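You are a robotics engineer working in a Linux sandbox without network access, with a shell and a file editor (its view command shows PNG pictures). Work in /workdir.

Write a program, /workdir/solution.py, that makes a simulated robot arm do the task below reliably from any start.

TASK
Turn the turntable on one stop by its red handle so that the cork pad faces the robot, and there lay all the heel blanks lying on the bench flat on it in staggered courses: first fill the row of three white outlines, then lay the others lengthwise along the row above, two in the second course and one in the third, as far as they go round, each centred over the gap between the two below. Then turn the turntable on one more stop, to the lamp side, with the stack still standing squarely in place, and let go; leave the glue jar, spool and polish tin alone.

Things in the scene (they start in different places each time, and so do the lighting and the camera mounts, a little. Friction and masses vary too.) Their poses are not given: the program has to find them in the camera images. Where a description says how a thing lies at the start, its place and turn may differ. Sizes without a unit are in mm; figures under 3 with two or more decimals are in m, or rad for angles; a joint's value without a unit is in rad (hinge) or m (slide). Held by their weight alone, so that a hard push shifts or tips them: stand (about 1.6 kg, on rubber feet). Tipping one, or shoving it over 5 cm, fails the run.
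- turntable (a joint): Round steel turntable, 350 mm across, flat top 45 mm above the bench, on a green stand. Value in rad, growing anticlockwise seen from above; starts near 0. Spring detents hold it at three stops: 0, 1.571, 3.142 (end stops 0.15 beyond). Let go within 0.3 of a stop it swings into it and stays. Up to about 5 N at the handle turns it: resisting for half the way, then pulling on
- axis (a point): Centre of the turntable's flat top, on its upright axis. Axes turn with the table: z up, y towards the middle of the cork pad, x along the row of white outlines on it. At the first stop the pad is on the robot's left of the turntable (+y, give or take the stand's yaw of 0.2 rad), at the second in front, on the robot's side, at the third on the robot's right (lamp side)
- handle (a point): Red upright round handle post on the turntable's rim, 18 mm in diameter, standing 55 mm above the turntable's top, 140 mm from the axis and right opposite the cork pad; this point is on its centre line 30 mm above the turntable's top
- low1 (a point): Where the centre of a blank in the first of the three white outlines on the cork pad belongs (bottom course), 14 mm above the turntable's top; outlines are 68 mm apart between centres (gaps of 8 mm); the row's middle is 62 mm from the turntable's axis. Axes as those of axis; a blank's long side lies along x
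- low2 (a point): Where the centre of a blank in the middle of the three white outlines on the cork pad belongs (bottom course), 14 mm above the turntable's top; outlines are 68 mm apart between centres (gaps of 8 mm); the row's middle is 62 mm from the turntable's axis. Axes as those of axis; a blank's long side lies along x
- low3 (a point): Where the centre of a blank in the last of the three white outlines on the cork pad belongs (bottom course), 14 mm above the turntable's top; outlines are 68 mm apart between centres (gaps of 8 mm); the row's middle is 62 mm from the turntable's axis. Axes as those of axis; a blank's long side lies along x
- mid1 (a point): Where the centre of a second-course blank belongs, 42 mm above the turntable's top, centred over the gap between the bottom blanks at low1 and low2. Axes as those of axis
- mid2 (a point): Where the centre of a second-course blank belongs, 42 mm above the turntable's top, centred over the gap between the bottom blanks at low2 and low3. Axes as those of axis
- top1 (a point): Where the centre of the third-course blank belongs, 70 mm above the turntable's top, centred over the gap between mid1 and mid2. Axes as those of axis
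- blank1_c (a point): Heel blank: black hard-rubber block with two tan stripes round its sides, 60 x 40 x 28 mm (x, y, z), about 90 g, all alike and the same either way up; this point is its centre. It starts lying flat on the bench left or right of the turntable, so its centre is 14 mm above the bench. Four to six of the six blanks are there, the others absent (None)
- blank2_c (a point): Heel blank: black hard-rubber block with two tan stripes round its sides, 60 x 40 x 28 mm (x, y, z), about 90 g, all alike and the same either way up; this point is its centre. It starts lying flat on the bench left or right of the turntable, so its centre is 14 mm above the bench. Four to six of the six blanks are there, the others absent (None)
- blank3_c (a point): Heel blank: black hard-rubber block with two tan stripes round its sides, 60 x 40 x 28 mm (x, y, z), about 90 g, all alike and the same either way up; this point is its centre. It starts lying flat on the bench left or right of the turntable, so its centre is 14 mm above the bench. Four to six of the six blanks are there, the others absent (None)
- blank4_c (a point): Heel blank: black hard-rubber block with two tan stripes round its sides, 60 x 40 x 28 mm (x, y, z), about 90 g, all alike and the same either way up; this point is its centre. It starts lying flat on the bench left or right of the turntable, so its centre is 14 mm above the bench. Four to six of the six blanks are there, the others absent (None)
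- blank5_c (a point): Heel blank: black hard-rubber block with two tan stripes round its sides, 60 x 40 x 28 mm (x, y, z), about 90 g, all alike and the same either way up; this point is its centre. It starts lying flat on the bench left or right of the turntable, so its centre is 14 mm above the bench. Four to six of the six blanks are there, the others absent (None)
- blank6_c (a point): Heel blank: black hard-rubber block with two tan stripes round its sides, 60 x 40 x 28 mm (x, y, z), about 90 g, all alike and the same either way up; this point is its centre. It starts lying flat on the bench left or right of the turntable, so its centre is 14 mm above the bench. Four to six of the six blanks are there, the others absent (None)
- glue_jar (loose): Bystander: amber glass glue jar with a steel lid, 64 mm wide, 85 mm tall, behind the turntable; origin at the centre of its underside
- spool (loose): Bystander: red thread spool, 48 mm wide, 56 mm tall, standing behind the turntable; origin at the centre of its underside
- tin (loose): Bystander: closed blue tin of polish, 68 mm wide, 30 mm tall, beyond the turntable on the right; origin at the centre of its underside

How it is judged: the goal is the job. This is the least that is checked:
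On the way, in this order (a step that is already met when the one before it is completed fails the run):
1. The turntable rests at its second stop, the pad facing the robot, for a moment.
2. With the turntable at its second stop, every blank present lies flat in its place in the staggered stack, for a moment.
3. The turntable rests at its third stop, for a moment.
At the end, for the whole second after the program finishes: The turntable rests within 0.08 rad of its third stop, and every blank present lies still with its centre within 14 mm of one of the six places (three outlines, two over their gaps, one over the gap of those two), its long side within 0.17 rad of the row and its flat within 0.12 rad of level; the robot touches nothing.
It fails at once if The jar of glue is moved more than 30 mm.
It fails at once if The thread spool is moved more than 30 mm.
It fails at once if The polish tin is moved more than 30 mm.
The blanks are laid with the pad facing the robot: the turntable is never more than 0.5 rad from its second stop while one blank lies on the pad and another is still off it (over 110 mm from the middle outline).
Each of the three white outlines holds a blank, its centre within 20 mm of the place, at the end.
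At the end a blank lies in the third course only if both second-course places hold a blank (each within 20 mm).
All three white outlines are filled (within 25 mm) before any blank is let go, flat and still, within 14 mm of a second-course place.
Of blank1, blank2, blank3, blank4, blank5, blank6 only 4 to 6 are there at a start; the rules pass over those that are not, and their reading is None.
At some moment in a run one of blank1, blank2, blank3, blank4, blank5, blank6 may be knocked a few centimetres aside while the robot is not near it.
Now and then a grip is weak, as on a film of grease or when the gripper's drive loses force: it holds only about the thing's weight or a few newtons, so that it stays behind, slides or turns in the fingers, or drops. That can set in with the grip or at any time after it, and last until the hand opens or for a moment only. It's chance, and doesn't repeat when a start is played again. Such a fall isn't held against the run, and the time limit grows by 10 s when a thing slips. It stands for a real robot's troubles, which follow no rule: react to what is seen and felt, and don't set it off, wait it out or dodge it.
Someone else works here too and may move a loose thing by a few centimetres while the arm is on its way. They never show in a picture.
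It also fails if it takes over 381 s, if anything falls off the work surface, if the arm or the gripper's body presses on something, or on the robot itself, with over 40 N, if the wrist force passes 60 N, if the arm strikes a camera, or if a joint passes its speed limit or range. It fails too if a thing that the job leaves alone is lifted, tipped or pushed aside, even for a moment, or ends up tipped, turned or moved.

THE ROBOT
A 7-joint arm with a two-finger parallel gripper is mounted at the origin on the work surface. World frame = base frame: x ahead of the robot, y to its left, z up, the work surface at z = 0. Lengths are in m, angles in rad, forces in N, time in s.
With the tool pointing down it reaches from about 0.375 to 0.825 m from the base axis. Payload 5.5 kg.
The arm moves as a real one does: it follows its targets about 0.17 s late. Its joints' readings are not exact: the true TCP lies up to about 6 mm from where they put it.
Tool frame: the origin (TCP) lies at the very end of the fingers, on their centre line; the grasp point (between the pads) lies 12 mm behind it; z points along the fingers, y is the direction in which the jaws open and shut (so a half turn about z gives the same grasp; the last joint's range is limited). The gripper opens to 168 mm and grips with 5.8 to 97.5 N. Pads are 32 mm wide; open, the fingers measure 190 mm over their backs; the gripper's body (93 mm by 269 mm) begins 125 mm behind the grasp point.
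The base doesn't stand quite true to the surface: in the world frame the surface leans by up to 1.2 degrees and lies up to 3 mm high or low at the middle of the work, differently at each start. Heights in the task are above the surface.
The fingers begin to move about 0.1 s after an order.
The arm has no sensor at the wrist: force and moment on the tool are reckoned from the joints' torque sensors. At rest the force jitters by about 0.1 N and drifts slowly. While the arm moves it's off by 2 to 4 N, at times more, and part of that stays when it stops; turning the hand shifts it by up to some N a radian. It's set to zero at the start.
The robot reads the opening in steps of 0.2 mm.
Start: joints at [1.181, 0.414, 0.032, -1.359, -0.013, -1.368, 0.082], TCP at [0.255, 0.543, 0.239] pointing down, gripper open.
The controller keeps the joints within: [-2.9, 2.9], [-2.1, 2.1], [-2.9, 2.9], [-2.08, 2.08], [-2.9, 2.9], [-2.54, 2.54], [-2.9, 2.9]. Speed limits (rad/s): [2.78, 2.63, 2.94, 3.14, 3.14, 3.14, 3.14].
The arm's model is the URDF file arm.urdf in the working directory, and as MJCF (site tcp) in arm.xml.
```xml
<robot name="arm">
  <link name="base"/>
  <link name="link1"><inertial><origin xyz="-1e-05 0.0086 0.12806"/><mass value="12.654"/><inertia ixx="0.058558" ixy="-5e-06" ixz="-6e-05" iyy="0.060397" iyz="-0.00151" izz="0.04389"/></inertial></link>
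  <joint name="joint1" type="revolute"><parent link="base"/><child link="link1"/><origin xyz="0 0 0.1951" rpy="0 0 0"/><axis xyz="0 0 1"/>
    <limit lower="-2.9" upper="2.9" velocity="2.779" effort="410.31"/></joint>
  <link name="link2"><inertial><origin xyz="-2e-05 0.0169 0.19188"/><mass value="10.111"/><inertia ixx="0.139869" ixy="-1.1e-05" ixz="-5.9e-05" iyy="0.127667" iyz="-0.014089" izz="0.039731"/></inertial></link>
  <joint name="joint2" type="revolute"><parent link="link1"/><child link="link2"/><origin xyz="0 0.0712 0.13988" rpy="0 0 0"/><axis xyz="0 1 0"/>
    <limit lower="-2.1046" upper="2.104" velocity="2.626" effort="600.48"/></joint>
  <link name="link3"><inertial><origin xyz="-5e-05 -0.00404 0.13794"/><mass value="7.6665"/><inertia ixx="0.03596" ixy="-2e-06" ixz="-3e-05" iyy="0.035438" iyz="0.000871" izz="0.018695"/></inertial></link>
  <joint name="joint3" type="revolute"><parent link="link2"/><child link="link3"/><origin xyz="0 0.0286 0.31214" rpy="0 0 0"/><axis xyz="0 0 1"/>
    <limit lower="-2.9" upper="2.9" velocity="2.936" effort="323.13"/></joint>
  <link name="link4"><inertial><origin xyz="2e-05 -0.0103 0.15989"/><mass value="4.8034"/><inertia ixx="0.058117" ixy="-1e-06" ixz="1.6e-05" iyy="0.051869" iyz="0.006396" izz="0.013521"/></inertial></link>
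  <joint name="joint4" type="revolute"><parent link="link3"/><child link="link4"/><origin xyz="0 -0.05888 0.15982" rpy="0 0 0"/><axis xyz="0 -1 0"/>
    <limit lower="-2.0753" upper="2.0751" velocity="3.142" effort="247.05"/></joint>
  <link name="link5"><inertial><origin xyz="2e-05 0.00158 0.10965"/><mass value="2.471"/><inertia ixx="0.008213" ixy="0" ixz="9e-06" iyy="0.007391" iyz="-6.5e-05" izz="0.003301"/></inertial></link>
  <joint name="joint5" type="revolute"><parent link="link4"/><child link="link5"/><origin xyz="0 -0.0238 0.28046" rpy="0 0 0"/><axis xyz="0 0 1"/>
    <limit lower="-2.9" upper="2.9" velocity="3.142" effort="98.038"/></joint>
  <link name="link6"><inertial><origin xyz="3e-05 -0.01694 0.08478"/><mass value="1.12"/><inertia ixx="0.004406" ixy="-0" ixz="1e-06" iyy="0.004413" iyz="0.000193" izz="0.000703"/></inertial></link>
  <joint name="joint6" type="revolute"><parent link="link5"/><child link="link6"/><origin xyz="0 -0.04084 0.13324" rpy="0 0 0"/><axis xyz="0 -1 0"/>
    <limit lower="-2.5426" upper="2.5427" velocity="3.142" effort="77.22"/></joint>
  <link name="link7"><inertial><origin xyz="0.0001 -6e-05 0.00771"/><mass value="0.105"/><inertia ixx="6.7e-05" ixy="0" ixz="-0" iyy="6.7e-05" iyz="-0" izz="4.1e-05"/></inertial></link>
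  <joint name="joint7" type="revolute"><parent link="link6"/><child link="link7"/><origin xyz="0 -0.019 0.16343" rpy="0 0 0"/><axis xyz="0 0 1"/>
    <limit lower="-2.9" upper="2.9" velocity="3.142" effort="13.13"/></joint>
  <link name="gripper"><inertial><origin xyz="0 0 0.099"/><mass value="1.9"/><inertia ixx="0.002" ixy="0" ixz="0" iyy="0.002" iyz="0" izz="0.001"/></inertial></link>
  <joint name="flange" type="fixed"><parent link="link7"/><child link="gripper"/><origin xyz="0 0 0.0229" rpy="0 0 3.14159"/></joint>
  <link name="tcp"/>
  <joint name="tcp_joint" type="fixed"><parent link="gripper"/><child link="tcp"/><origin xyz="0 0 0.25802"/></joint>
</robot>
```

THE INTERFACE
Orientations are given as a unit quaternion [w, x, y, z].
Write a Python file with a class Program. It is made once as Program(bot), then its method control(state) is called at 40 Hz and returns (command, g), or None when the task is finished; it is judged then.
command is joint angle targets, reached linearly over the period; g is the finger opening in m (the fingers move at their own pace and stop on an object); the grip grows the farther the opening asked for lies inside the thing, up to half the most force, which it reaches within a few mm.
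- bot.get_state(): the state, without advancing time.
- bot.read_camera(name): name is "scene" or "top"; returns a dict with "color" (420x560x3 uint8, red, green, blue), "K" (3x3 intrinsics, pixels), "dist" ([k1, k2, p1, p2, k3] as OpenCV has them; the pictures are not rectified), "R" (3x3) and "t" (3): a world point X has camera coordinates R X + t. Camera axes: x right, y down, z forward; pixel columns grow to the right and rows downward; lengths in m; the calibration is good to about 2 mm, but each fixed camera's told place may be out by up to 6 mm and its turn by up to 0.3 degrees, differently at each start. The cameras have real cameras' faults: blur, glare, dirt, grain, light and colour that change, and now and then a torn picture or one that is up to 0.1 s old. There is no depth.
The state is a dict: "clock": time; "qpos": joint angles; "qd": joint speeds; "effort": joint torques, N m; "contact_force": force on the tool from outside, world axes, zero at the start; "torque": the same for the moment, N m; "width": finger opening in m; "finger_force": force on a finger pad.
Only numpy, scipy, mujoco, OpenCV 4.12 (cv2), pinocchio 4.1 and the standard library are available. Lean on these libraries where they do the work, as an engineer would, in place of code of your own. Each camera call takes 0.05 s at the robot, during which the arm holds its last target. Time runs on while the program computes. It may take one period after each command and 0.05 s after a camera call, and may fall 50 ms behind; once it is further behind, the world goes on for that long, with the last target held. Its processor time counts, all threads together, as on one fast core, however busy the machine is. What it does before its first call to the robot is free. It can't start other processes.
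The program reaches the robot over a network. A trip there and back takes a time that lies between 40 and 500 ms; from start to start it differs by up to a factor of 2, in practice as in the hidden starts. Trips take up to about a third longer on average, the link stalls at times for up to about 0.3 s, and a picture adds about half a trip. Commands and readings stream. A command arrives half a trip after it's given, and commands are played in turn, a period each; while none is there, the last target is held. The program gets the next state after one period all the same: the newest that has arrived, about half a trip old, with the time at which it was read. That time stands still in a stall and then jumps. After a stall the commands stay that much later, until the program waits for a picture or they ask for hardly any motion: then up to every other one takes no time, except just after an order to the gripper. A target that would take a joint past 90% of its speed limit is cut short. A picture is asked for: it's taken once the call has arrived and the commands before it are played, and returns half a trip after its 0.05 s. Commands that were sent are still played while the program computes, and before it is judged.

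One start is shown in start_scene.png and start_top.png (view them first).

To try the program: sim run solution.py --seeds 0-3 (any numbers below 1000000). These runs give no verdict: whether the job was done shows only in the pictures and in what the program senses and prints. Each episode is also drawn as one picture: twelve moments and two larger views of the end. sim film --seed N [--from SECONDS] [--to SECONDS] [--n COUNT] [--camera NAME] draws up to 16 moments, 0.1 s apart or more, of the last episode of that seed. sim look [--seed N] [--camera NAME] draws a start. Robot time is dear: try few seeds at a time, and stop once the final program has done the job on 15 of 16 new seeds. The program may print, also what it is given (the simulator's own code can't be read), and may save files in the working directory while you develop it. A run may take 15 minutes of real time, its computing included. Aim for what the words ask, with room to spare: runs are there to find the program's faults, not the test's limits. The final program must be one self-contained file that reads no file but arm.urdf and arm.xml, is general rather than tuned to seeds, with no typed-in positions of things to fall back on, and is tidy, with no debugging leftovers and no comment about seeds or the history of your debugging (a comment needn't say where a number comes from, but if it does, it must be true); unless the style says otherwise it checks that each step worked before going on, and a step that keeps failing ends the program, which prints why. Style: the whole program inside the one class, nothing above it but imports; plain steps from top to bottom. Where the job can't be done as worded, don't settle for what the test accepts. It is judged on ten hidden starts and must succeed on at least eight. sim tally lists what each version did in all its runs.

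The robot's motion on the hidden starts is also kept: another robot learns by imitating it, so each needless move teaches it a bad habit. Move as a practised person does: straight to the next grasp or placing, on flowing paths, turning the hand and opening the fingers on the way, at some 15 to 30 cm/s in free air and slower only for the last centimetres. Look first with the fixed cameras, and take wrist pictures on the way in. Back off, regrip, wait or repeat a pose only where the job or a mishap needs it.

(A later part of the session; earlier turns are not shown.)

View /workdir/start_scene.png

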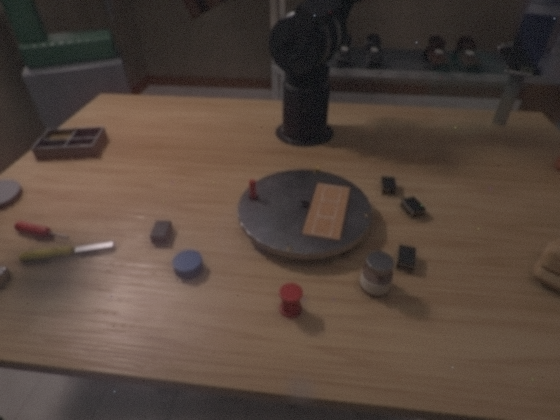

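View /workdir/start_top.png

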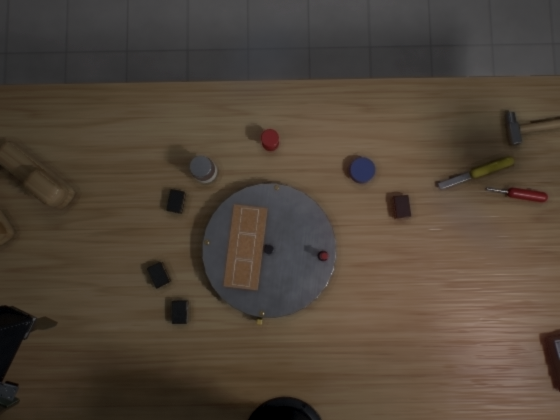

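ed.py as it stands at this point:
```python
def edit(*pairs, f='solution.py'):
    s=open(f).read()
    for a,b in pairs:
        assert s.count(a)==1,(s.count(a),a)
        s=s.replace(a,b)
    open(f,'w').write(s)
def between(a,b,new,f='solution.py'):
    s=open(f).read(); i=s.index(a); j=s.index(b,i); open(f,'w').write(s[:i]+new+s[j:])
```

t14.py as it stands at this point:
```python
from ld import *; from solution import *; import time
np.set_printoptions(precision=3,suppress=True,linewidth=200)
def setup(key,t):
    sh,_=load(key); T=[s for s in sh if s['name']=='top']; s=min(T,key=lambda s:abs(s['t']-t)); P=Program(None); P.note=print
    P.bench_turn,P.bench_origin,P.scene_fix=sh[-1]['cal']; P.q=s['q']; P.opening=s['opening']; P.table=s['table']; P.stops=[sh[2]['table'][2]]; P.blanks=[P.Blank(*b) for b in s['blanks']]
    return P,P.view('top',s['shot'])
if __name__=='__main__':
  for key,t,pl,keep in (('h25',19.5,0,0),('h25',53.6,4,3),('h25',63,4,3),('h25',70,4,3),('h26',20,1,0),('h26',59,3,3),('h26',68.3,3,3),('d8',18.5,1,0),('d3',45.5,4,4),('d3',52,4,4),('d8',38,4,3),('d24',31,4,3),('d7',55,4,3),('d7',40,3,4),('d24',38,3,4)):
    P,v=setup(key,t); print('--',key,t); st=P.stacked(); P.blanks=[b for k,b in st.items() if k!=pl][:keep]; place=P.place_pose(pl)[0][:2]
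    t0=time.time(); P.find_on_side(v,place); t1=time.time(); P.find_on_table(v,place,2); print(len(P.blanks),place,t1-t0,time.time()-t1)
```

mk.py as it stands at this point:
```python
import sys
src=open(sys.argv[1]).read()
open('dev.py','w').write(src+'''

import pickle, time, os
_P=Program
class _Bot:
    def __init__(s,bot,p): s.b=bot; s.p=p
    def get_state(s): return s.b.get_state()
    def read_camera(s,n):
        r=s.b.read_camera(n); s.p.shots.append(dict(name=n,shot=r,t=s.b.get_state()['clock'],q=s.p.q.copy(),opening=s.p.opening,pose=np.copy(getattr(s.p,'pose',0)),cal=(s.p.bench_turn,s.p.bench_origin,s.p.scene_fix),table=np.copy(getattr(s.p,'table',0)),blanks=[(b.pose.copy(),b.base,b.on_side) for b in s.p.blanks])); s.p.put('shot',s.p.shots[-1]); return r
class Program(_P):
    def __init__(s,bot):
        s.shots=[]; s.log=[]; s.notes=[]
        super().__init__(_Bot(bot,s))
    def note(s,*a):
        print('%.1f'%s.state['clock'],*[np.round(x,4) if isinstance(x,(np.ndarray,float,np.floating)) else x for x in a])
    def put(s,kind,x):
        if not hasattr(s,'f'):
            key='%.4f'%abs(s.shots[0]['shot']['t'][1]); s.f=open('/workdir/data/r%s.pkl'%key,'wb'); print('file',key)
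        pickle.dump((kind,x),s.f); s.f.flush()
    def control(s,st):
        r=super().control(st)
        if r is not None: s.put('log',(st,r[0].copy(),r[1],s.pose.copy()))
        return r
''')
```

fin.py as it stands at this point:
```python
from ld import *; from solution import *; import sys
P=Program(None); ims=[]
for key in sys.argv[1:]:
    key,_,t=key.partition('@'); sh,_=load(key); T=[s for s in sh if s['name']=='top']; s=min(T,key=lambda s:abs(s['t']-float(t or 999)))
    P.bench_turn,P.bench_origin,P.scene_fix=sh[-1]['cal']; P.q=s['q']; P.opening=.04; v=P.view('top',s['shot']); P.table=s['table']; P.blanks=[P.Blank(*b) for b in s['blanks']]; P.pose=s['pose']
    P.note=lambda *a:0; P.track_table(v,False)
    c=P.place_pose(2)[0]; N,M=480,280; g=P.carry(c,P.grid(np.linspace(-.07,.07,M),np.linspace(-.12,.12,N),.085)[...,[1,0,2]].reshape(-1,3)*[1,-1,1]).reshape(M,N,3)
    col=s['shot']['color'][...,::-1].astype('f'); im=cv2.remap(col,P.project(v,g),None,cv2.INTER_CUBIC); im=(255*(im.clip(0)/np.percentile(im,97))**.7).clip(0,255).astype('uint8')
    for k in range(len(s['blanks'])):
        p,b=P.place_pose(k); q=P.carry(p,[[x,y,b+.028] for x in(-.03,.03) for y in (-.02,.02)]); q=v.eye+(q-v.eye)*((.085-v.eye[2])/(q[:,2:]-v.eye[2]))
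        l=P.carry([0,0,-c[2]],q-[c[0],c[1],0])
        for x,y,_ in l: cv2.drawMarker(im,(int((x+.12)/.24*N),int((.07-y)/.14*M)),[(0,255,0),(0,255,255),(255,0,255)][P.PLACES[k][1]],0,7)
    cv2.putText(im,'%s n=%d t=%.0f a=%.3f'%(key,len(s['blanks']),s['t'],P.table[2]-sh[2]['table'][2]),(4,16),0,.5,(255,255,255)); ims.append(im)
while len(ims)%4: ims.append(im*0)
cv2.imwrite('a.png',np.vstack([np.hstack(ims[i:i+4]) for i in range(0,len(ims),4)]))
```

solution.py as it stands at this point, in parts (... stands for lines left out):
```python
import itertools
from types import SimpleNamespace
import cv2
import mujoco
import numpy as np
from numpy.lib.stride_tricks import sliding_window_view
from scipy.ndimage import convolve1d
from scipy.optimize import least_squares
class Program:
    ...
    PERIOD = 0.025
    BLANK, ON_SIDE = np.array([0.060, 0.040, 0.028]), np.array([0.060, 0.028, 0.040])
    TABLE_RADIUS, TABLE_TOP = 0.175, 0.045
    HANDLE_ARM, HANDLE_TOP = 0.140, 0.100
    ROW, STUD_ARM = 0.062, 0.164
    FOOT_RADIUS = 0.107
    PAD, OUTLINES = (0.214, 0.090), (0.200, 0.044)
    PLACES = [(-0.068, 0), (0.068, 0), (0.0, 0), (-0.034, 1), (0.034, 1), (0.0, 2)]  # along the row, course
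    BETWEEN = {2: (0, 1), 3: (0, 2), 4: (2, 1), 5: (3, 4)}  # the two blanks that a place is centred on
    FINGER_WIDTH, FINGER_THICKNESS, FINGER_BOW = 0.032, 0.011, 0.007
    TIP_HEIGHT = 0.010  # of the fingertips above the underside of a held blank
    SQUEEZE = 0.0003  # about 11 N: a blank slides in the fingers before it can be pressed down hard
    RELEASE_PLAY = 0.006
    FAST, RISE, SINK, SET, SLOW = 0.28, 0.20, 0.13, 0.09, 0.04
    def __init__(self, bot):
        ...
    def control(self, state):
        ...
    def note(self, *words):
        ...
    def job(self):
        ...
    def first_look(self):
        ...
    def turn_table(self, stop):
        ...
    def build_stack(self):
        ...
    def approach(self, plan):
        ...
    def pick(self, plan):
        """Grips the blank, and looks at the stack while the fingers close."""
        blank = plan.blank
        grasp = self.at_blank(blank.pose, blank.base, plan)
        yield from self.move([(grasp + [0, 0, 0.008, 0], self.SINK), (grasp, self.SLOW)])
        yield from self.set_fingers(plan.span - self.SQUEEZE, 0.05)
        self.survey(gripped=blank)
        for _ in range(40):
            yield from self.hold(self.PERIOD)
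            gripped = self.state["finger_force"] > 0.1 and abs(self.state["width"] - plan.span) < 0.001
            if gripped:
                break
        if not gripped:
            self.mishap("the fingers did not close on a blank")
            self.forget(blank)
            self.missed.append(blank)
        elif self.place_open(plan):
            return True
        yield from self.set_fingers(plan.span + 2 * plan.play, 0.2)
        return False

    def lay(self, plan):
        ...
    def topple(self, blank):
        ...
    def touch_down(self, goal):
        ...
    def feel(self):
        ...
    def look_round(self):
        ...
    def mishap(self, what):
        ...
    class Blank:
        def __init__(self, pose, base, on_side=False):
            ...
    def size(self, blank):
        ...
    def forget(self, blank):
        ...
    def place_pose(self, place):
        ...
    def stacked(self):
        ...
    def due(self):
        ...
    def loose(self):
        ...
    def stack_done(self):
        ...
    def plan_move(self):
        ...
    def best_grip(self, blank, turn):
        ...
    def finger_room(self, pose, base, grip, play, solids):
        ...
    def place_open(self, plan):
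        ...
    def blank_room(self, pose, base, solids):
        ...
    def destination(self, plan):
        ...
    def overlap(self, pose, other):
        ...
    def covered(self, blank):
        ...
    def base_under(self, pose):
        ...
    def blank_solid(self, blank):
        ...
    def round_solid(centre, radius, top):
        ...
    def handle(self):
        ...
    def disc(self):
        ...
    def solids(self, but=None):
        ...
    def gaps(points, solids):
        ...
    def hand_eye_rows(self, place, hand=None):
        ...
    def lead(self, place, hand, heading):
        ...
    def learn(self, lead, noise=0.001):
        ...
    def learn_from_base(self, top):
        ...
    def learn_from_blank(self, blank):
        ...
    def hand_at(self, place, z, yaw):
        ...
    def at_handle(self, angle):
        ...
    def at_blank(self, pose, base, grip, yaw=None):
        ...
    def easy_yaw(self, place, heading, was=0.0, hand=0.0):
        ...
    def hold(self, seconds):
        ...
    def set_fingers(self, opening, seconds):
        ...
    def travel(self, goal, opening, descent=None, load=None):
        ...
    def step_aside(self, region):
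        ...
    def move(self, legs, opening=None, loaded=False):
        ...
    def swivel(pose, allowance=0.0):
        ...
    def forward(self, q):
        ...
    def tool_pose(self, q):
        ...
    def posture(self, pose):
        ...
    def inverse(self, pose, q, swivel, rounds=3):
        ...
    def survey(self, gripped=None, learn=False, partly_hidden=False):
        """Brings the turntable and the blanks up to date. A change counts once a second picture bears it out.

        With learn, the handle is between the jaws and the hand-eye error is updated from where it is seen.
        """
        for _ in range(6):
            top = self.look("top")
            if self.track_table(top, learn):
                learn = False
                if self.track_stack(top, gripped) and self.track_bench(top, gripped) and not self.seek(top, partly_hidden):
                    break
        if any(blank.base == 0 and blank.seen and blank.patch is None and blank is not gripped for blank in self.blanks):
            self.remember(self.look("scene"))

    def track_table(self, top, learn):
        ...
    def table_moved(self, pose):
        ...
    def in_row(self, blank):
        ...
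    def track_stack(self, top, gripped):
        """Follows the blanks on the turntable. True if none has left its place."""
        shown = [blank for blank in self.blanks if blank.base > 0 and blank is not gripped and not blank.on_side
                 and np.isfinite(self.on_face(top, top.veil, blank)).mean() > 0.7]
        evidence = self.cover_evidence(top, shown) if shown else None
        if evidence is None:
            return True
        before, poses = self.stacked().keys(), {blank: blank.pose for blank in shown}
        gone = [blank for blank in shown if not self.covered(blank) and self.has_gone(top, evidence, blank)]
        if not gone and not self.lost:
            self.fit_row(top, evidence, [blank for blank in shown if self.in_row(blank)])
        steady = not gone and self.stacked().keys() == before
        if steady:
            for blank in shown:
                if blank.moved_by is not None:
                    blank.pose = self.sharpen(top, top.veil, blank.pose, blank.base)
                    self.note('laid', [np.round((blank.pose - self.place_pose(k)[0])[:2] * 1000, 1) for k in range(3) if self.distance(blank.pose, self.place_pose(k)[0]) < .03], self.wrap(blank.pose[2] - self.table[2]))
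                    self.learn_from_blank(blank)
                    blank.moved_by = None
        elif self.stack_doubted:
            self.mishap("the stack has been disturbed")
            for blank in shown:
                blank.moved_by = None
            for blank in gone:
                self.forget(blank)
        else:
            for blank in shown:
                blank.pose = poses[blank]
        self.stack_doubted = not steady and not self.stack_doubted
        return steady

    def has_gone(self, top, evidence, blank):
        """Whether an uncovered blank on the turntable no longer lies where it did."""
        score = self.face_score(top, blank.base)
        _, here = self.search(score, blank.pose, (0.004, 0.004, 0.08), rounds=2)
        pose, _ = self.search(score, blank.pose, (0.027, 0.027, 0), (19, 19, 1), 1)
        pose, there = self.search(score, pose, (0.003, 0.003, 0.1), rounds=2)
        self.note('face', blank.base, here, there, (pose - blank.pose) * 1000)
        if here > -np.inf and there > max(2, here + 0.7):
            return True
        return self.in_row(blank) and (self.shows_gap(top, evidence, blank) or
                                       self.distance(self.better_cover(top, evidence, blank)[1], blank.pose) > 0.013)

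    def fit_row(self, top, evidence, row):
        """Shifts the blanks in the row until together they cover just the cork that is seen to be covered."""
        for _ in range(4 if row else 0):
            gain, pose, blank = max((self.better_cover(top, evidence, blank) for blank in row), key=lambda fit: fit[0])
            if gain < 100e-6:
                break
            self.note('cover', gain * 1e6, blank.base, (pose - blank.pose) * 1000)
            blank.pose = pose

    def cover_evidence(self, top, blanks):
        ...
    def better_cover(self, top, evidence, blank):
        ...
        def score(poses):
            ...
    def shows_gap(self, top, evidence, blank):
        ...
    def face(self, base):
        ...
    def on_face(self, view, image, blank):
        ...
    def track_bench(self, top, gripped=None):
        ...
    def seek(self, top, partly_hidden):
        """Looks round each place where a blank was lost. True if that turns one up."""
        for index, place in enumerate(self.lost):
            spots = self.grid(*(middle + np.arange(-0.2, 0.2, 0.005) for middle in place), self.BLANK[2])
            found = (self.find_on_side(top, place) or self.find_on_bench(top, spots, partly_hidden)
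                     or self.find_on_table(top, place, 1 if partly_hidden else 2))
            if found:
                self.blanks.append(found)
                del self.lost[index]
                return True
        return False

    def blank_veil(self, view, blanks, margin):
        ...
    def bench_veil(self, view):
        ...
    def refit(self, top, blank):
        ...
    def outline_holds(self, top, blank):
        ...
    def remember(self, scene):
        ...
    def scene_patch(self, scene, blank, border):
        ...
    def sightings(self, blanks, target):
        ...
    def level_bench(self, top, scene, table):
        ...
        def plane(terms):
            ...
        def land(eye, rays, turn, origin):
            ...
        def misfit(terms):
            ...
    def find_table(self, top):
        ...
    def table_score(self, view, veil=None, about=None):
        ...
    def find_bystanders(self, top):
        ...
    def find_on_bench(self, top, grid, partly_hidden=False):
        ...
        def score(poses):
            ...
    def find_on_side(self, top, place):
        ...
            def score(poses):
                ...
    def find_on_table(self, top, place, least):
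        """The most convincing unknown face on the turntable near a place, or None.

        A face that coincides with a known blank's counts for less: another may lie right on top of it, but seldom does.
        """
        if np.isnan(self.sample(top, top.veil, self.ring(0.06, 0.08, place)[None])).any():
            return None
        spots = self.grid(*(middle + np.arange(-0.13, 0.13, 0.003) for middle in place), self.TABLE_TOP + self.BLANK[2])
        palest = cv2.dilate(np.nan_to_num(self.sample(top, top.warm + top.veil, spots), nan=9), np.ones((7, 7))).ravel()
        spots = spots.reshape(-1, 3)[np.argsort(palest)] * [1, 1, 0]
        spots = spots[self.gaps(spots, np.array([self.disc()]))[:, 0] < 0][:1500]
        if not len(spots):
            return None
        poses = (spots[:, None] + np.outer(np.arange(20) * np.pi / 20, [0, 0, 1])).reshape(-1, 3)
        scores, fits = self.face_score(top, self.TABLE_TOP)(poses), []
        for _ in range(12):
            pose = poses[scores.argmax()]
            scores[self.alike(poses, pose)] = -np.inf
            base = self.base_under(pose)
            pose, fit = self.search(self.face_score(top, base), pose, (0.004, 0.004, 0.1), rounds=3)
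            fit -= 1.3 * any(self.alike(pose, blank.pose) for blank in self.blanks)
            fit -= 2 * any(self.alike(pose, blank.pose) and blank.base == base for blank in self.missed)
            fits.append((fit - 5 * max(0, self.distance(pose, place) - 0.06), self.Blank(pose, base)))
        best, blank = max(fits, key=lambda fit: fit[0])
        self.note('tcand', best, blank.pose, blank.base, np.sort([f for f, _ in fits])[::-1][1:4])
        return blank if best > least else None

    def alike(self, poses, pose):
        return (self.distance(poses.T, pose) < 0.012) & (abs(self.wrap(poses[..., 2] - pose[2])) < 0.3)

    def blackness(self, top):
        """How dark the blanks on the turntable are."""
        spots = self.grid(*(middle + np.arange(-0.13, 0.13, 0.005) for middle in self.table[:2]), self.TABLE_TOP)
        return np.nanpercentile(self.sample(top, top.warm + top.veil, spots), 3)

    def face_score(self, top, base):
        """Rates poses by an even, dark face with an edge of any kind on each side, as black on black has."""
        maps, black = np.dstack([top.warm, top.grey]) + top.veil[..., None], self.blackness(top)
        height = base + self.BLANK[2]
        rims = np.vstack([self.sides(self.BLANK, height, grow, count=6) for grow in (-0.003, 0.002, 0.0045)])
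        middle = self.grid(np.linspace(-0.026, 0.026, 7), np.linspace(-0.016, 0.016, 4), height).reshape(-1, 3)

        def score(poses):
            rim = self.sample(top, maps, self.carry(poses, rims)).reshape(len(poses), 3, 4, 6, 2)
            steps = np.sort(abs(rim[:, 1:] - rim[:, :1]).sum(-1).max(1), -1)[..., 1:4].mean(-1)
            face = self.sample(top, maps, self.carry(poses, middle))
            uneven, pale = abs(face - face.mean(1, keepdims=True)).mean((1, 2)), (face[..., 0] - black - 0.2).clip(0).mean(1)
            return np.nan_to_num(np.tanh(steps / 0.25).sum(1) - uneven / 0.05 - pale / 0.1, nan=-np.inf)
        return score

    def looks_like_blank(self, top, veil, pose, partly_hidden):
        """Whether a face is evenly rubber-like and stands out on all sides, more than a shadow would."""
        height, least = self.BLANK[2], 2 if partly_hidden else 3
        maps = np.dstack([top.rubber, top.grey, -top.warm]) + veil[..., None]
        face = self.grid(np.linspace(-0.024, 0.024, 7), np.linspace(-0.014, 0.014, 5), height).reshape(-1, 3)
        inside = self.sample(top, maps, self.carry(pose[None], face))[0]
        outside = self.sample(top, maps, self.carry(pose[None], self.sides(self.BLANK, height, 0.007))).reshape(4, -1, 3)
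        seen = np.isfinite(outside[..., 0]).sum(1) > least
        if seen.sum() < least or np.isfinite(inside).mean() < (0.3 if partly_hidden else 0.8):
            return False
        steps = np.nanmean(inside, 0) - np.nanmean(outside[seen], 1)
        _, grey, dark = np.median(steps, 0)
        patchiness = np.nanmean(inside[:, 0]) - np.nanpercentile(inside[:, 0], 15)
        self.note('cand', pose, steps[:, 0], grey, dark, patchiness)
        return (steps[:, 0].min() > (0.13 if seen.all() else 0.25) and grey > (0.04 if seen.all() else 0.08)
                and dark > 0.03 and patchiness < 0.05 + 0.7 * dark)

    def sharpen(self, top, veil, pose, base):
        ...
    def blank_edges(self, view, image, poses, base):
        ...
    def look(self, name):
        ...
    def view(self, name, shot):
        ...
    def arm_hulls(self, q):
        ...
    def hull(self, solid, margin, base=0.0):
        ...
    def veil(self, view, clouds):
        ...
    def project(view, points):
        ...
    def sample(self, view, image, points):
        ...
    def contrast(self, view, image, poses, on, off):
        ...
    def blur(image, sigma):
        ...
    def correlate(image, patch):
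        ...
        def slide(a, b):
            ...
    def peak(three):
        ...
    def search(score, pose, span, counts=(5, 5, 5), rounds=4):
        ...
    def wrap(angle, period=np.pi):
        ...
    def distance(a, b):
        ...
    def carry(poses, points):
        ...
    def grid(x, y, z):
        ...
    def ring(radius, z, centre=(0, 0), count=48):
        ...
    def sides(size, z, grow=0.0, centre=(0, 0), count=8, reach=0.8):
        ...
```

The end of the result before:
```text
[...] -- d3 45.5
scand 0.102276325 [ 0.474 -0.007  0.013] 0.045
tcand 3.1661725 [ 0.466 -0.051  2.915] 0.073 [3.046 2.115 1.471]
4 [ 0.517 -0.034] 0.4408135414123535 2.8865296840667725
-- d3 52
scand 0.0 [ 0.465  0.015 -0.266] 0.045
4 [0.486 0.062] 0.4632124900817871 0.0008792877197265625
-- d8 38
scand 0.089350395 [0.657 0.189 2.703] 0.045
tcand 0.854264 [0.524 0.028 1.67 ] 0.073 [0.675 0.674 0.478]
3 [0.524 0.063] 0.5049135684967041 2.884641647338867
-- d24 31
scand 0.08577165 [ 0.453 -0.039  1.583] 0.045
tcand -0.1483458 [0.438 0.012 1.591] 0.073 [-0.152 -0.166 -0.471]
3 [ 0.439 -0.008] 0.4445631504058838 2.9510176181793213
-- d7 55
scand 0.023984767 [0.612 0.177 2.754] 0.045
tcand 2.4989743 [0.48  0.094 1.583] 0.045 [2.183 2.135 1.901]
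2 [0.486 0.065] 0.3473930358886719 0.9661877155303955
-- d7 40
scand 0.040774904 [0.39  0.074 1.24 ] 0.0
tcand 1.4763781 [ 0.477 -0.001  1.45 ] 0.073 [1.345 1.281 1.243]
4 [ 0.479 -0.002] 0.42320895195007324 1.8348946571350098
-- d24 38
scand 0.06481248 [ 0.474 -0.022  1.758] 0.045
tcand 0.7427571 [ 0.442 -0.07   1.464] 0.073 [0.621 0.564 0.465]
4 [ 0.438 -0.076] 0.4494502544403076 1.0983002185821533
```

```bash
cd /workdir && python - <<'E'
from ed import *
between("    def blackness(","    def looks_like_blank(",'''    def face_score(self, top, base):
        """Rates poses by an even, dark face with an edge of any kind on each side, as black on black has."""
        maps, height = np.dstack([top.warm, top.grey]) + top.veil[..., None], base + self.BLANK[2]
        smooth = np.dstack([self.blur(maps[..., i], 1) for i in range(2)])
        table = self.grid(*(middle + np.arange(-0.12, 0.12, 0.005) for middle in self.table[:2]), self.TABLE_TOP)
        black, steel = np.nanpercentile(self.sample(top, maps, table)[..., 0], (2, 70))
        rims = np.vstack([self.sides(self.BLANK, height, grow, count=6) for grow in (-0.003, 0.002, 0.0045)])
        middle = self.grid(np.linspace(-0.023, 0.023, 7), np.linspace(-0.013, 0.013, 3), height).reshape(-1, 3)

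        def score(poses):
            rim = self.sample(top, maps, self.carry(poses, rims)).reshape(len(poses), 3, 4, 6, 2)
            steps = np.sort(abs(rim[:, 1:] - rim[:, :1]).sum(-1).max(1), -1)[..., 1:4].mean(-1)
            face = self.sample(top, smooth, self.carry(poses, middle))
            uneven = abs(face - face.mean(1, keepdims=True)).mean((1, 2))
            pale = ((face[..., 0] - black) / (steel - black) - 0.4).clip(0).mean(1)
            return np.nan_to_num(np.tanh(steps / 0.25).sum(1) - uneven / 0.04 - pale / 0.1, nan=-np.inf)
        return score

''')
edit(("[:1500]","[:1200]"))
E
python t14.py | grep -v scand | grep -E -- '--|tcand' | paste -s | sed 's/--/\n/g'
cat > t15.py <<'E'
from t14 import *
for key in ('d3','d7','d8','d24','h25','h26'):
    sh,_=load(key); R=[]
    for s in [s for s in sh if s['name']=='top' and 15<s['t']<64]:
        P,v=setup(key,s['t'])
        for b in P.stacked().values():
            if not P.covered(b):
                sc=P.face_score(v,b.base); h=P.search(sc,b.pose,(.004,.004,.08),rounds=2)[1]
                if h>-99:
                    p,_=P.search(sc,b.pose,(.027,.027,0),(19,19,1),1); p,t=P.search(sc,p,(.003,.003,.1),rounds=2); R.append('%.1f'%h+('(%.1f@%d)'%(t,s['t']) if t>h+.3 else ''))
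    print(key,*R)
E
python t15.py
```

```text

 h25 19.5	
 h25 53.6	tcand 1.7482758646056773 [0.521 0.012 1.426] 0.045 [1.546 1.492 1.486]	
 h25 63	
 h25 70	
 h26 20	tcand 1.042937098626138 [0.463 0.094 1.567] 0.045 [0.796 0.431 0.392]	
 h26 59	tcand 1.878600788116455 [0.505 0.025 1.62 ] 0.073 [1.832 1.719 1.719]	
 h26 68.3	tcand 1.8266741752624511 [0.505 0.025 1.62 ] 0.073 [1.763 1.693 1.691]	
 d8 18.5	tcand 3.4684751756248646 [0.524 0.158 1.704] 0.045 [2.9   2.693 2.565]	
 d3 45.5	tcand 3.326284646987915 [ 0.466 -0.051  2.923] 0.073 [3.269 2.545 1.121]	
 d3 52	
 d8 38	tcand 1.6264922142028808 [0.524 0.028 1.666] 0.073 [1.499 1.454 1.274]	
 d24 31	tcand 1.2920791830397835 [ 0.437 -0.112  1.579] 0.073 [1.007 0.867 0.645]	
 d7 55	tcand 2.9363956451416016 [0.481 0.094 1.545] 0.045 [2.76  2.531 2.293]	
 d7 40	tcand 1.7522050184310416 [ 0.471 -0.034  1.886] 0.073 [1.734 1.667 1.665]	
 d24 38	tcand 1.6000968233164763 [ 0.439 -0.008  1.625] 0.10099999999999999 [1.591 1.541 1.53 ]
d3 3.0 3.2 3.2 3.0 3.2 3.1 3.2 3.0 2.5 -0.6(1.2@45) 2.5 -0.5(1.2@45) 0.1(3.2@45) 2.4 2.4 2.4 2.4 3.1 3.1 3.0 2.5 2.8 2.6 2.8
d7 3.2 2.7 3.0 3.2 2.9 3.4 3.2 3.0 3.3 3.1 3.3 3.1 3.3 3.2 3.3 3.2 3.3 3.1 3.3 3.3 3.2 3.2
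d8 -3.1 -3.5 1.1 2.5 3.3 3.4 3.0 2.9 2.9 3.4 2.3 0.9 0.7(1.0@53) 2.5 1.3 1.8
d24 2.7 3.1 2.9 3.0 2.4 2.3 2.6 3.0 2.4 2.8 2.4 2.8
h25 -4.1(2.7@19) -4.4(2.8@19) 2.9 2.9 2.9 3.0 3.1 2.9 3.1 2.8 2.9 3.1 1.1(2.8@53) 3.1 1.1(2.9@54) 3.0 2.9 2.9 3.0 2.9 3.0 2.9 3.0
h26 -2.8 -2.8 3.4 3.3 3.4 3.4 3.3 3.3 3.3 3.1 2.5 3.1 3.2 2.9 0.9(3.0@58) 2.9 1.0(3.0@59) 3.2 2.8 3.2 3.2 3.0
```

```bash
cd /workdir && python - <<'E'
from ed import *
edit(("fit -= 1.3 * any","fit -= 1.5 * any"),("1 if partly_hidden else 2)","1.0 if partly_hidden else 2.2)"),
("        evidence = self.cover_evidence(top, shown) if shown else None","        evidence = self.cover_evidence(top, shown) if shown and not self.lost else None"),
("        if not gone and not self.lost:\n","        gone = [blank for blank in gone if blank.base == max(other.base for other in gone)]  # it may now hide a lower one\n        if not gone:\n"),
("        elif self.place_open(plan):","        elif not self.lost and self.place_open(plan):"),
("        for _ in range(6):\n            top = self.look","        for _ in range(8):\n            top = self.look"))
E
cat > hook2.py <<'E'
_E=Program
class Program(_E):
    nl=0; drop=0
    def travel(s,goal,opening,descent=None,load=None):
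        g=super().travel(goal,opening,descent,load); frac=None
        if load is not None:
            s.nl+=1; frac={1:0.0,3:.45,7:.8}.get(s.nl); d0=s.distance(s.pose,goal); z0=s.pose[2]
        while True:
            try: q,w=next(g)
            except StopIteration as e: return e.value
            if frac is not None and s.distance(s.pose,goal)<=d0*(1-frac)+1e-4 and s.pose[2]>z0+.003:
                if not s.drop: s.note('HOOK drop',frac)
                w+=.004; s.drop=1
            else: s.drop=0
            yield q,w
E
python mk.py solution.py; cp dev.py dev2.py; cat hook.py >> dev.py; cat hook2.py >> dev2.py; (sim run dev.py --seeds 25,27 > o.txt;  sim run dev2.py --seeds 28,29 >> o.txt); cat > sh.sh <<'E'
cut -c1-240 ${1:-o.txt} | grep -v -E ' (table|gap|sight|cand|touch|learn|face|cover|laid) ' | grep -v '^ *0.0 found' | grep -v -E 'drawn|printed:' | sed 's/(forces smoothed.*limit)//'
E
sh sh.sh
```

```text
seed 25: ran (82.93 s, 2.27 s of it while the program computed)
  peaks : {'wrist_N': 16.0, 'joint_speed': 0.66}
    file 0.5625
    0.0 6 blanks found [ 0.5257 -0.026  -0.0582] [-0.0166 -0.0129  0.9998]
    8.4 plan [ 0.5797 -0.2855 -0.028 ] 0 0.0 0 0.013 0.013
    14.0 HOOK tip low
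    16.3 plan [ 0.4582 -0.2813  0.054 ] 1 0.0 0 0.013 0.013
    18.9 the stack has been disturbed
    18.9 scand 0.0 [ 0.4621 -0.1288 -0.2657] 0.045
    21.2 scand 0.0285 [ 0.4928 -0.1317  3.0121] 0.045
    21.2 tcand 2.8751 [ 0.4817 -0.0894  1.3557] 0.045 [2.808  2.5048 2.2978]
    21.2 plan [ 0.4816 -0.0894  1.355 ] 0 0.0 0 0.013 0.013
    26.5 plan [ 0.4585 -0.2799  0.0244] 1 0.0 0 0.013 0.013
    32.5 plan [ 0.5816  0.2692 -0.265 ] 2 0.0 0 0.013 0.013
    39.1 plan [ 0.3644 -0.3092 -0.0952] 3 0.0 0 0.013 0.013
    45.1 HOOK flick mid
    47.0 plan [ 0.4582  0.3124 -0.0788] 4 0.0 0 0.013 0.013
    50.3 the stack has been disturbed
    50.3 scand 0.5735 [ 0.5175 -0.0588  1.4808] 0.045
    53.9 plan [ 0.5175 -0.0588  1.4804] None 0.0 0 0.005 0.0028
    62.4 scand 0.0614 [ 0.4461 -0.0931  1.5708] 0.045
    62.4 found [ 0.3607 -0.2549 -1.6336] 0.0
    62.4 plan [ 0.3607 -0.2549 -1.6336] 3 0.0 0 0.013 0.013
    68.6 plan [ 0.3476  0.3284 -0.0995] 5 0.0 0 0.013 0.013
    81.3 done, 6 blanks stacked and turned to the lamp side
seed 27: ran (78.13 s, 2.27 s of it while the program computed)
  peaks : {'wrist_N': 19.42, 'joint_speed': 0.67}; upsets: ['blank1 was moved 32 mm at 4.1 s']
    file 0.5655
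    0.0 6 blanks found [ 0.5509 -0.0124 -0.0592] [0.0124 0.0091 0.9999]
    5.5 doubt [ 0.4804 -0.3313 -0.1016] 0.0 [ 0.4811 -0.3282  0.0528]
    5.5 gone [ 0.4804 -0.3313 -0.1016] 0.0 [ 0.4825 -0.3284  0.0464]
    5.5 scand 0.0 [ 0.353  -0.2818  0.3041] 0.0
    5.5 found [ 0.4534 -0.3129 -0.1166] 0.0
    9.5 plan [0.5906 0.2788 0.2278] 1 0.0 0 0.013 0.013
    15.3 HOOK tip low
    17.6 plan [0.4802 0.2868 0.3153] 0 0.0 0 0.013 0.013
    20.5 the stack has been disturbed
    20.5 scand 0.0516 [0.4464 0.1118 0.6981] 0.0
    20.5 tcand 2.9423 [0.5067 0.058  1.5348] 0.045 [2.6859 2.5693 2.4451]
    24.9 plan [0.5067 0.0579 1.5348] 1 0.0 0 0.013 0.013
    29.0 plan [0.3673 0.2574 0.1031] 2 0.0 0 0.013 0.013
    35.3 plan [ 0.3563 -0.278   0.2042] 3 0.0 0 0.013 0.013
    41.3 HOOK flick mid
    43.2 plan [ 0.4534 -0.3128 -0.123 ] 4 0.0 0 0.013 0.013
    46.1 the stack has been disturbed
    46.1 scand 0.285 [ 0.5431 -0.0467  1.5583] 0.045
    49.7 plan [ 0.5431 -0.0467  1.5598] None 0.0 0 0.005 0.005
    58.1 scand 0.0272 [ 0.4171 -0.2546  1.5708] 0.0
    58.1 found [ 0.4004 -0.2597 -1.574 ] 0.0
    58.1 plan [ 0.4004 -0.2597 -1.574 ] 3 0.0 0 0.013 0.013
    64.1 plan [ 0.5831 -0.3252  0.2206] 5 0.0 0 0.013 0.013
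    76.5 done, 6 blanks stacked and turned to the lamp side
2 run
seed 28: ran (82.58 s, 2.34 s of it while the program computed)
  peaks : {'wrist_N': 20.38, 'joint_speed': 0.64}; upsets: ['blank4 knocked at 33.1 s']
    file 0.5955
    0.0 5 blanks found [ 0.5376  0.0706 -0.1918] [ 0.0076 -0.0017  1.    ]
    8.0 plan [0.4369 0.2479 0.3147] 1 1.5708 0.008 0.013 0.013
    11.9 HOOK drop 0.0
    12.5 a blank slipped from the fingers
    13.8 scand 0.0989 [0.4447 0.2051 0.6081] 0.0
    13.8 found [0.4332 0.2461 0.3022] 0.0
    13.8 plan [0.4334 0.2461 0.2862] 1 1.5708 0.008 0.013 0.0121
    19.3 plan [ 0.6046  0.3591 -0.0812] 0 0.0 0 0.013 0.013
    23.9 HOOK drop 0.45
    24.4 a blank slipped from the fingers
    25.9 scand 0.0103 [0.6144 0.2193 2.708 ] 0.045
    25.9 tcand 2.9036 [0.5352 0.2036 0.6403] 0.045 [2.788  2.7733 2.5797]
    25.9 plan [0.5352 0.2036 0.6403] 0 0.0 0 0.013 0.013
    32.2 plan [ 0.4681 -0.2533  0.2206] 2 0.0 0 0.013 0.013
    34.2 a blank is not where it was
    36.1 scand 0.0123 [ 0.5073 -0.222   1.6428] 0.0
    36.1 found [ 0.3253 -0.2649 -0.3365] 0.0
    36.1 plan [ 0.468  -0.2533  0.211 ] 2 0.0 0 0.013 0.013
    42.6 plan [0.2948 0.3393 0.4301] 4 0.0 0 0.013 0.013
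    48.7 plan [ 0.3251 -0.2646 -0.3149] 3 0.0 0 0.013 0.013
    52.6 the stack has been disturbed
    54.8 HOOK drop 0.8
    55.3 a blank slipped from the fingers
    56.4 scand 0.5078 [ 0.3996 -0.0203  2.0483] 0.045
    56.4 plan [0.4813 0.1233 1.3925] 4 0.0 0 0.013 0.013
    60.2 plan [ 0.3996 -0.0203  2.0483] None 0.0 0 0.007 0.0052
    68.5 scand 0.0747 [ 0.3206 -0.1787  1.4863] 0.0
    68.5 found [ 0.3652 -0.1776 -1.0708] 0.0
    68.5 plan [ 0.365  -0.1776 -1.0708] 3 0.0 0 0.013 0.013
    80.8 done, 5 blanks stacked and turned to the lamp side
seed 29: ran (53.17 s, 0.97 s of it while the program computed)
  peaks : {'wrist_N': 21.01, 'joint_speed': 0.68}; upsets: ['blank3 knocked at 25.7 s']
    file 0.5850
    0.0 4 blanks found [ 0.5355  0.0281 -0.1008] [-0.006  -0.0232  0.9997]
    8.1 plan [0.416  0.2635 0.1742] 1 0.0 0 0.013 0.013
    12.2 HOOK drop 0.0
    12.7 a blank slipped from the fingers
    14.0 scand 0.0506 [0.5823 0.1742 2.8376] 0.045
    14.0 found [0.4156 0.2658 0.1942] 0.0
    14.0 plan [0.4159 0.2656 0.1782] 1 0.0 0 0.013 0.013
    19.5 plan [ 0.4181 -0.2867  0.203 ] 0 0.0 0 0.013 0.013
    24.4 HOOK drop 0.45
    24.9 a blank slipped from the fingers
    26.2 scand 0.0402 [ 0.495  -0.0362  1.4258] 0.045
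    26.2 found [ 0.444  -0.184   0.9748] 0.0
    26.2 plan [ 0.444  -0.184   0.9748] 0 0.0 0 0.013 0.013
    31.9 plan [ 0.5405 -0.3102  0.3561] 2 0.0 0 0.013 0.013
    38.5 plan [ 0.3615 -0.3694  0.3214] 3 0.0 0 0.013 0.013
    51.5 done, 4 blanks stacked and turned to the lamp side
2 run
```

```bash
cd /workdir && python fin.py 0.5625 0.5655 0.5955 0.5850 0.5655@46.3 0.5955@53 0.5955@56.5 0.5625@50.5; grep -E 'cover|laid' o.txt | cut -c1-100 | awk '$1>72 || /laid/'; sed -n '/seed 28: /,/seed 29: /p' o.txt | awk '$1>51 && $1<57' | cut -c1-120
```

View /workdir/a.png

```text
    35.7 laid [array([0.9, 2.3])] 0.018
    80.1 cover 124.3323 0.045 [5.8 0.  0. ]
    27.4 laid [array([-0.5,  0.3])] -0.0096
    75.3 cover 102.9632 0.101 [0.  3.8 0. ]
    22.5 laid [array([1.6, 2.3])] 0.038
    79.6 cover 224.9071 0.045 [-0.8  5.  24. ]
    79.6 cover 194.6722 0.045 [  0.    3.8 -84. ]
    79.6 cover 180.0867 0.045 [  1.2   3.  -24. ]
    23.2 laid [array([-0.9,  4.1])] 0.0032
    35.2 laid [array([-0.9, -1.6])] 0.0064
    51.2 sight True [0.2376 0.0958 0.    ] 0.946 0.946
    52.6 table [ 0.608   0.48   -5.9022]
    52.6 face 0.045 2.9842 2.9892 [ 0.  -1.5 20. ]
    52.6 gap 0.045 0.0271 0.0
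    52.6 face 0.073 2.8047 2.8058 [-2.1  1.5  0. ]
    52.6 gap 0.073 0.0071 0.0
    52.6 cover 149.751 0.073 [-2.   4.4  0. ]
    52.6 table [0.    0.544 0.96 ]
    52.6 face 0.045 3.0347 3.0414 [ 0.  -1.5  0. ]
    52.6 gap 0.045 0.0057 0.0
    52.6 face 0.073 3.0462 3.0546 [-2.1  1.5  0. ]
    52.6 gap 0.073 0.0129 0.0
    52.6 cover 133.2013 0.073 [-2.   4.4  0. ]
    52.6 the stack has been disturbed
    52.6 table [ 0.256  0.256 -3.2  ]
    52.6 face 0.045 2.9669 2.967 [ 0.  -1.5 20. ]
    52.6 gap 0.045 0.0262 0.0
    52.6 face 0.073 3.0375 3.039 [-0.6 -3.   0. ]
    52.6 gap 0.073 0.0103 0.0
    54.8 HOOK drop 0.8
    55.3 a blank slipped from the fingers
    56.4 scand 0.5078 [ 0.3996 -0.0203  2.0483] 0.045
    56.4 face 0.045 2.9509 2.9492 [ 0.  -1.5  0. ]
    56.4 gap 0.045 0.0161 0.0
    56.4 plan [0.4813 0.1233 1.3925] 4 0.0 0 0.013 0.013
```

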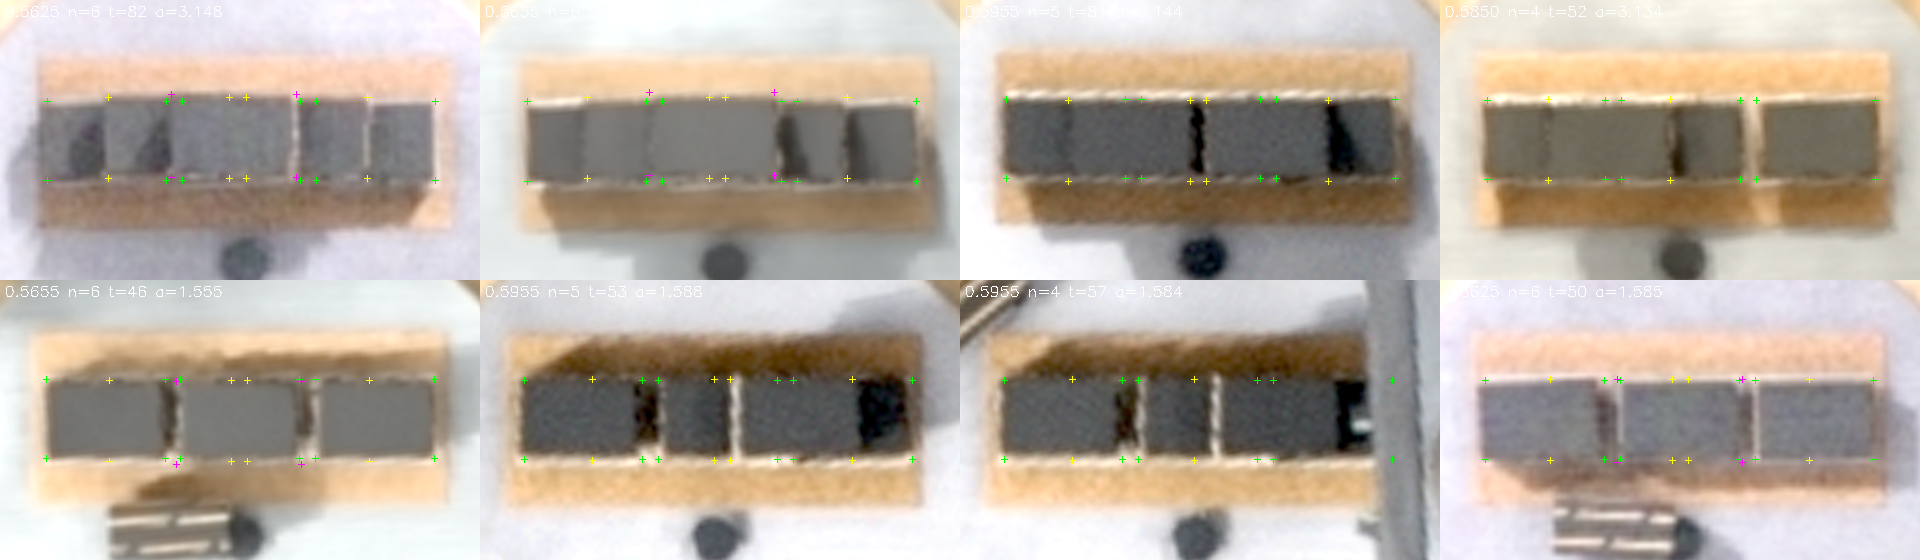

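```bash
cd /workdir && for k in 5625 5655 5955 5850; do cp data/r0.$k.pkl data/rg$k.pkl; done; python - <<'E'
from ed import *
between("        gone = [blank for blank in shown if not self.covered(blank) and self.has_gone","        steady = not gone",'''        faces = {blank: self.find_face(top, blank) for blank in shown if not self.covered(blank)}
        gone = [blank for blank, face in faces.items() if self.has_gone(top, evidence, blank, face)]
        gone = [blank for blank in gone if blank.base == max(other.base for other in gone)]  # it may now hide a lower one
        if not gone:
            for blank, face in faces.items():
                blank.pose = blank.pose if face is None else face
            self.fit_row(top, evidence, [blank for blank in shown if self.in_row(blank) and faces.get(blank) is None])
''')
between("    def has_gone(","    def fit_row(",'''    def find_face(self, top, blank):
        """The pose of the clear top face nearest to where a blank should lie, or None."""
        face_score = self.face_score(top, blank.base)
        if np.isinf(face_score(blank.pose[None])[0]):
            return None

        def score(poses):
            return face_score(poses) - np.minimum(np.linalg.norm((poses - blank.pose) * [50, 50, 2], axis=1), 0.7)

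        pose, _ = self.search(score, blank.pose, (0.027, 0.027, 0.12), (19, 19, 3), 1)
        pose, best = self.search(score, pose, (0.002, 0.002, 0.08), rounds=2)
        self.note('face', blank.base, best, (pose - blank.pose) * 1000)
        return pose if best > 1.9 else None

    def has_gone(self, top, evidence, blank, face):
        """Whether an uncovered blank on the turntable lies nowhere near where it did."""
        if face is not None:
            return self.distance(face, blank.pose) > 0.013
        return self.in_row(blank) and (self.shows_gap(top, evidence, blank) or
                                       self.distance(self.better_cover(top, evidence, blank)[1], blank.pose) > 0.013)

''')
edit(("if gain < 100e-6","if gain < 150e-6"))
E
cat > t16.py <<'E'
from t14 import *; from multiprocessing import Pool; import sys
def f(key):
    sh,_=load(key); out=[key]
    for s in [s for s in sh if s['name']=='top' and 15<s['t']]:
        P,v=setup(key,s['t']); P.pose=s['pose']; P.state=dict(clock=s['t']); R=[]
        P.note=lambda *a: R.append((a[0][0],)+tuple(np.round(x,1) if np.ndim(x) else round(float(x),3 if x<.2 else 1) for x in a[1:])) if a[0]=='cover' or (a[0]=='face' and (a[2]<1.9 or abs(a[3]*[1,1,.05]).max()>3)) else 0
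        P.track_table(v,False); r=P.track_stack(v,None)
        if R or not r: out.append('  %.1f %s '%(s['t'],'' if r else 'UNSTEADY')+' '.join(' '.join(map(str,x)) for x in R))
    return '\n'.join(out)
print('\n'.join(Pool(4).map(f,sys.argv[1:])))
E
python t16.py d3 d7 d8 d24 g5625 g5655 g5955 g5850
```

```text
d3
  45.2 UNSTEADY f 0.073 0.4 [29.8  3.  64. ]
  45.4 UNSTEADY f 0.073 0.5 [ 29.8   2.4 104. ]
  45.6 UNSTEADY f 0.045 2.7 [ -11.4  -17.  -232. ]
  51.8  c 155.3 0.045 [ -2.2  -1.2 -12. ]
  61.9  c 181.7 0.045 [  5.    1.2 -48. ]
d7
  40.3  f 0.073 2.8 [-3.6 -1.  80. ] c 236.3 0.045 [-5.   1.2 66. ]
  41.6  f 0.073 2.8 [-3.6 -1.  80. ] c 277.2 0.045 [-5.   0.8 90. ]
  42.0  f 0.073 2.8 [-3.6 -1.  80. ] c 279.5 0.045 [-5.   0.8 90. ]
  42.3 UNSTEADY f 0.073 2.8 [-4. -4. 64.] c 292.5 0.045 [ -5.8   1.2 138. ]
  43.0 UNSTEADY 
d8
  18.3 UNSTEADY f 0.045 -3.314 [ 2.4 -2.   0. ]
  18.6 UNSTEADY f 0.045 -3.663 [-0.6 -3.   0. ]
  25.0  f 0.045 0.9 [-2.   2.6 40. ]
  30.5  f 0.045 3.1 [-1.  0. 64.]
  38.4  f 0.045 2.5 [  0.   -5.4 -40. ]
  51.2  f 0.073 0.8 [0. 0. 0.]
  53.6 UNSTEADY f 0.073 0.4 [ 5.   3.6 56. ] f 0.073 2.4 [6.  3.4 0. ] c 201.4 0.045 [  2.   3. -24.]
  54.9  f 0.073 1.2 [-1.   2.6 24. ] f 0.073 1.7 [  0.2   1.6 -16. ]
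d24
  18.2  f 0.045 2.5 [-1.4 -3.  16. ]
  38.1 UNSTEADY f 0.045 2.5 [ -0.6  -7.  -16. ] c 490.7 0.045 [  5. -13.  60.] c 159.2 0.045 [ -0.8  -5.  -24. ]
  46.7  f 0.073 2.6 [ 0.4  3.8 -8. ] f 0.073 2.2 [0.8 3.  0. ] c 182.4 0.045 [-5.   2.2  0. ]
g5625
  19.2 UNSTEADY f 0.045 1.9 [ 21.    2.4 -40. ]
  19.4 UNSTEADY f 0.045 2.0 [  21.    2. -112.]
  50.5 UNSTEADY f 0.073 1.3 [ 1.6 25.4 56. ]
  50.7 UNSTEADY f 0.073 1.9 [ -1.4 -29.8   0. ]
  51.2  f 0.045 2.9 [ 0. -3. 40.]
  59.3  f 0.045 2.5 [-2.  -3.4  0. ] f 0.073 2.8 [  0.4  -3.  -24. ] c 372.8 0.045 [ -2.8 -10.8 -30. ]
  62.6  f 0.045 2.7 [-1.  -3.8 64. ]
  62.9  f 0.045 2.7 [-1.  -3.6 80. ] f 0.073 2.8 [  0.4  -3.  -32. ]
  65.9  f 0.045 2.5 [-3.  -3.6 40. ]
g5655
  20.7 UNSTEADY f 0.045 2.3 [13.  -2.6 40. ]
  20.9 UNSTEADY f 0.045 2.3 [12.4 -3.  24. ]
  46.4 UNSTEADY f 0.073 2.5 [ -3.4 -29.8   0. ]
  46.6 UNSTEADY f 0.073 2.6 [ -3.4 -29.8   0. ]
  55.0  f 0.073 2.6 [-2.  -3.4 16. ]
  58.3  f 0.073 2.9 [-1. -3.  0.]
  58.6  f 0.073 2.9 [ -1.  -3. -16.]
  61.5  f 0.073 2.8 [ -1.4  -3.  -16. ]
g5955
  36.3  f 0.045 2.7 [-3.4 -3.  24. ]
  36.6  f 0.045 2.8 [-3. -3. 16.]
  53.3 UNSTEADY f 0.073 2.9 [-0.4 -3.   0. ]
  65.3  f 0.073 2.9 [ -2.6  -3.4 -16. ]
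  68.7 UNSTEADY f 0.045 1.8 [0.6 1.  0. ] f 0.073 1.3 [ -3.   -4.4 -24. ] c 210.1 0.073 [ -6.2   4.2 -78. ]
  69.0  f 0.073 2.8 [ -2.4  -3.4 -16. ]
  72.0  f 0.073 2.8 [ -2.8  -3.4 -16. ]
  79.8  f 0.073 3.1 [ 3.4 -1.4 16. ] c 207.6 0.045 [  0.    3.8 -84. ] c 196.8 0.045 [ 0.8  4.2 48. ] c 180.1 0.045 [  1.2   3.  -24. ]
  81.2  f 0.073 3.1 [ 3.4 -1.4 24. ]
g5850
  23.4  f 0.045 3.1 [ -2.   3. -16.]
```

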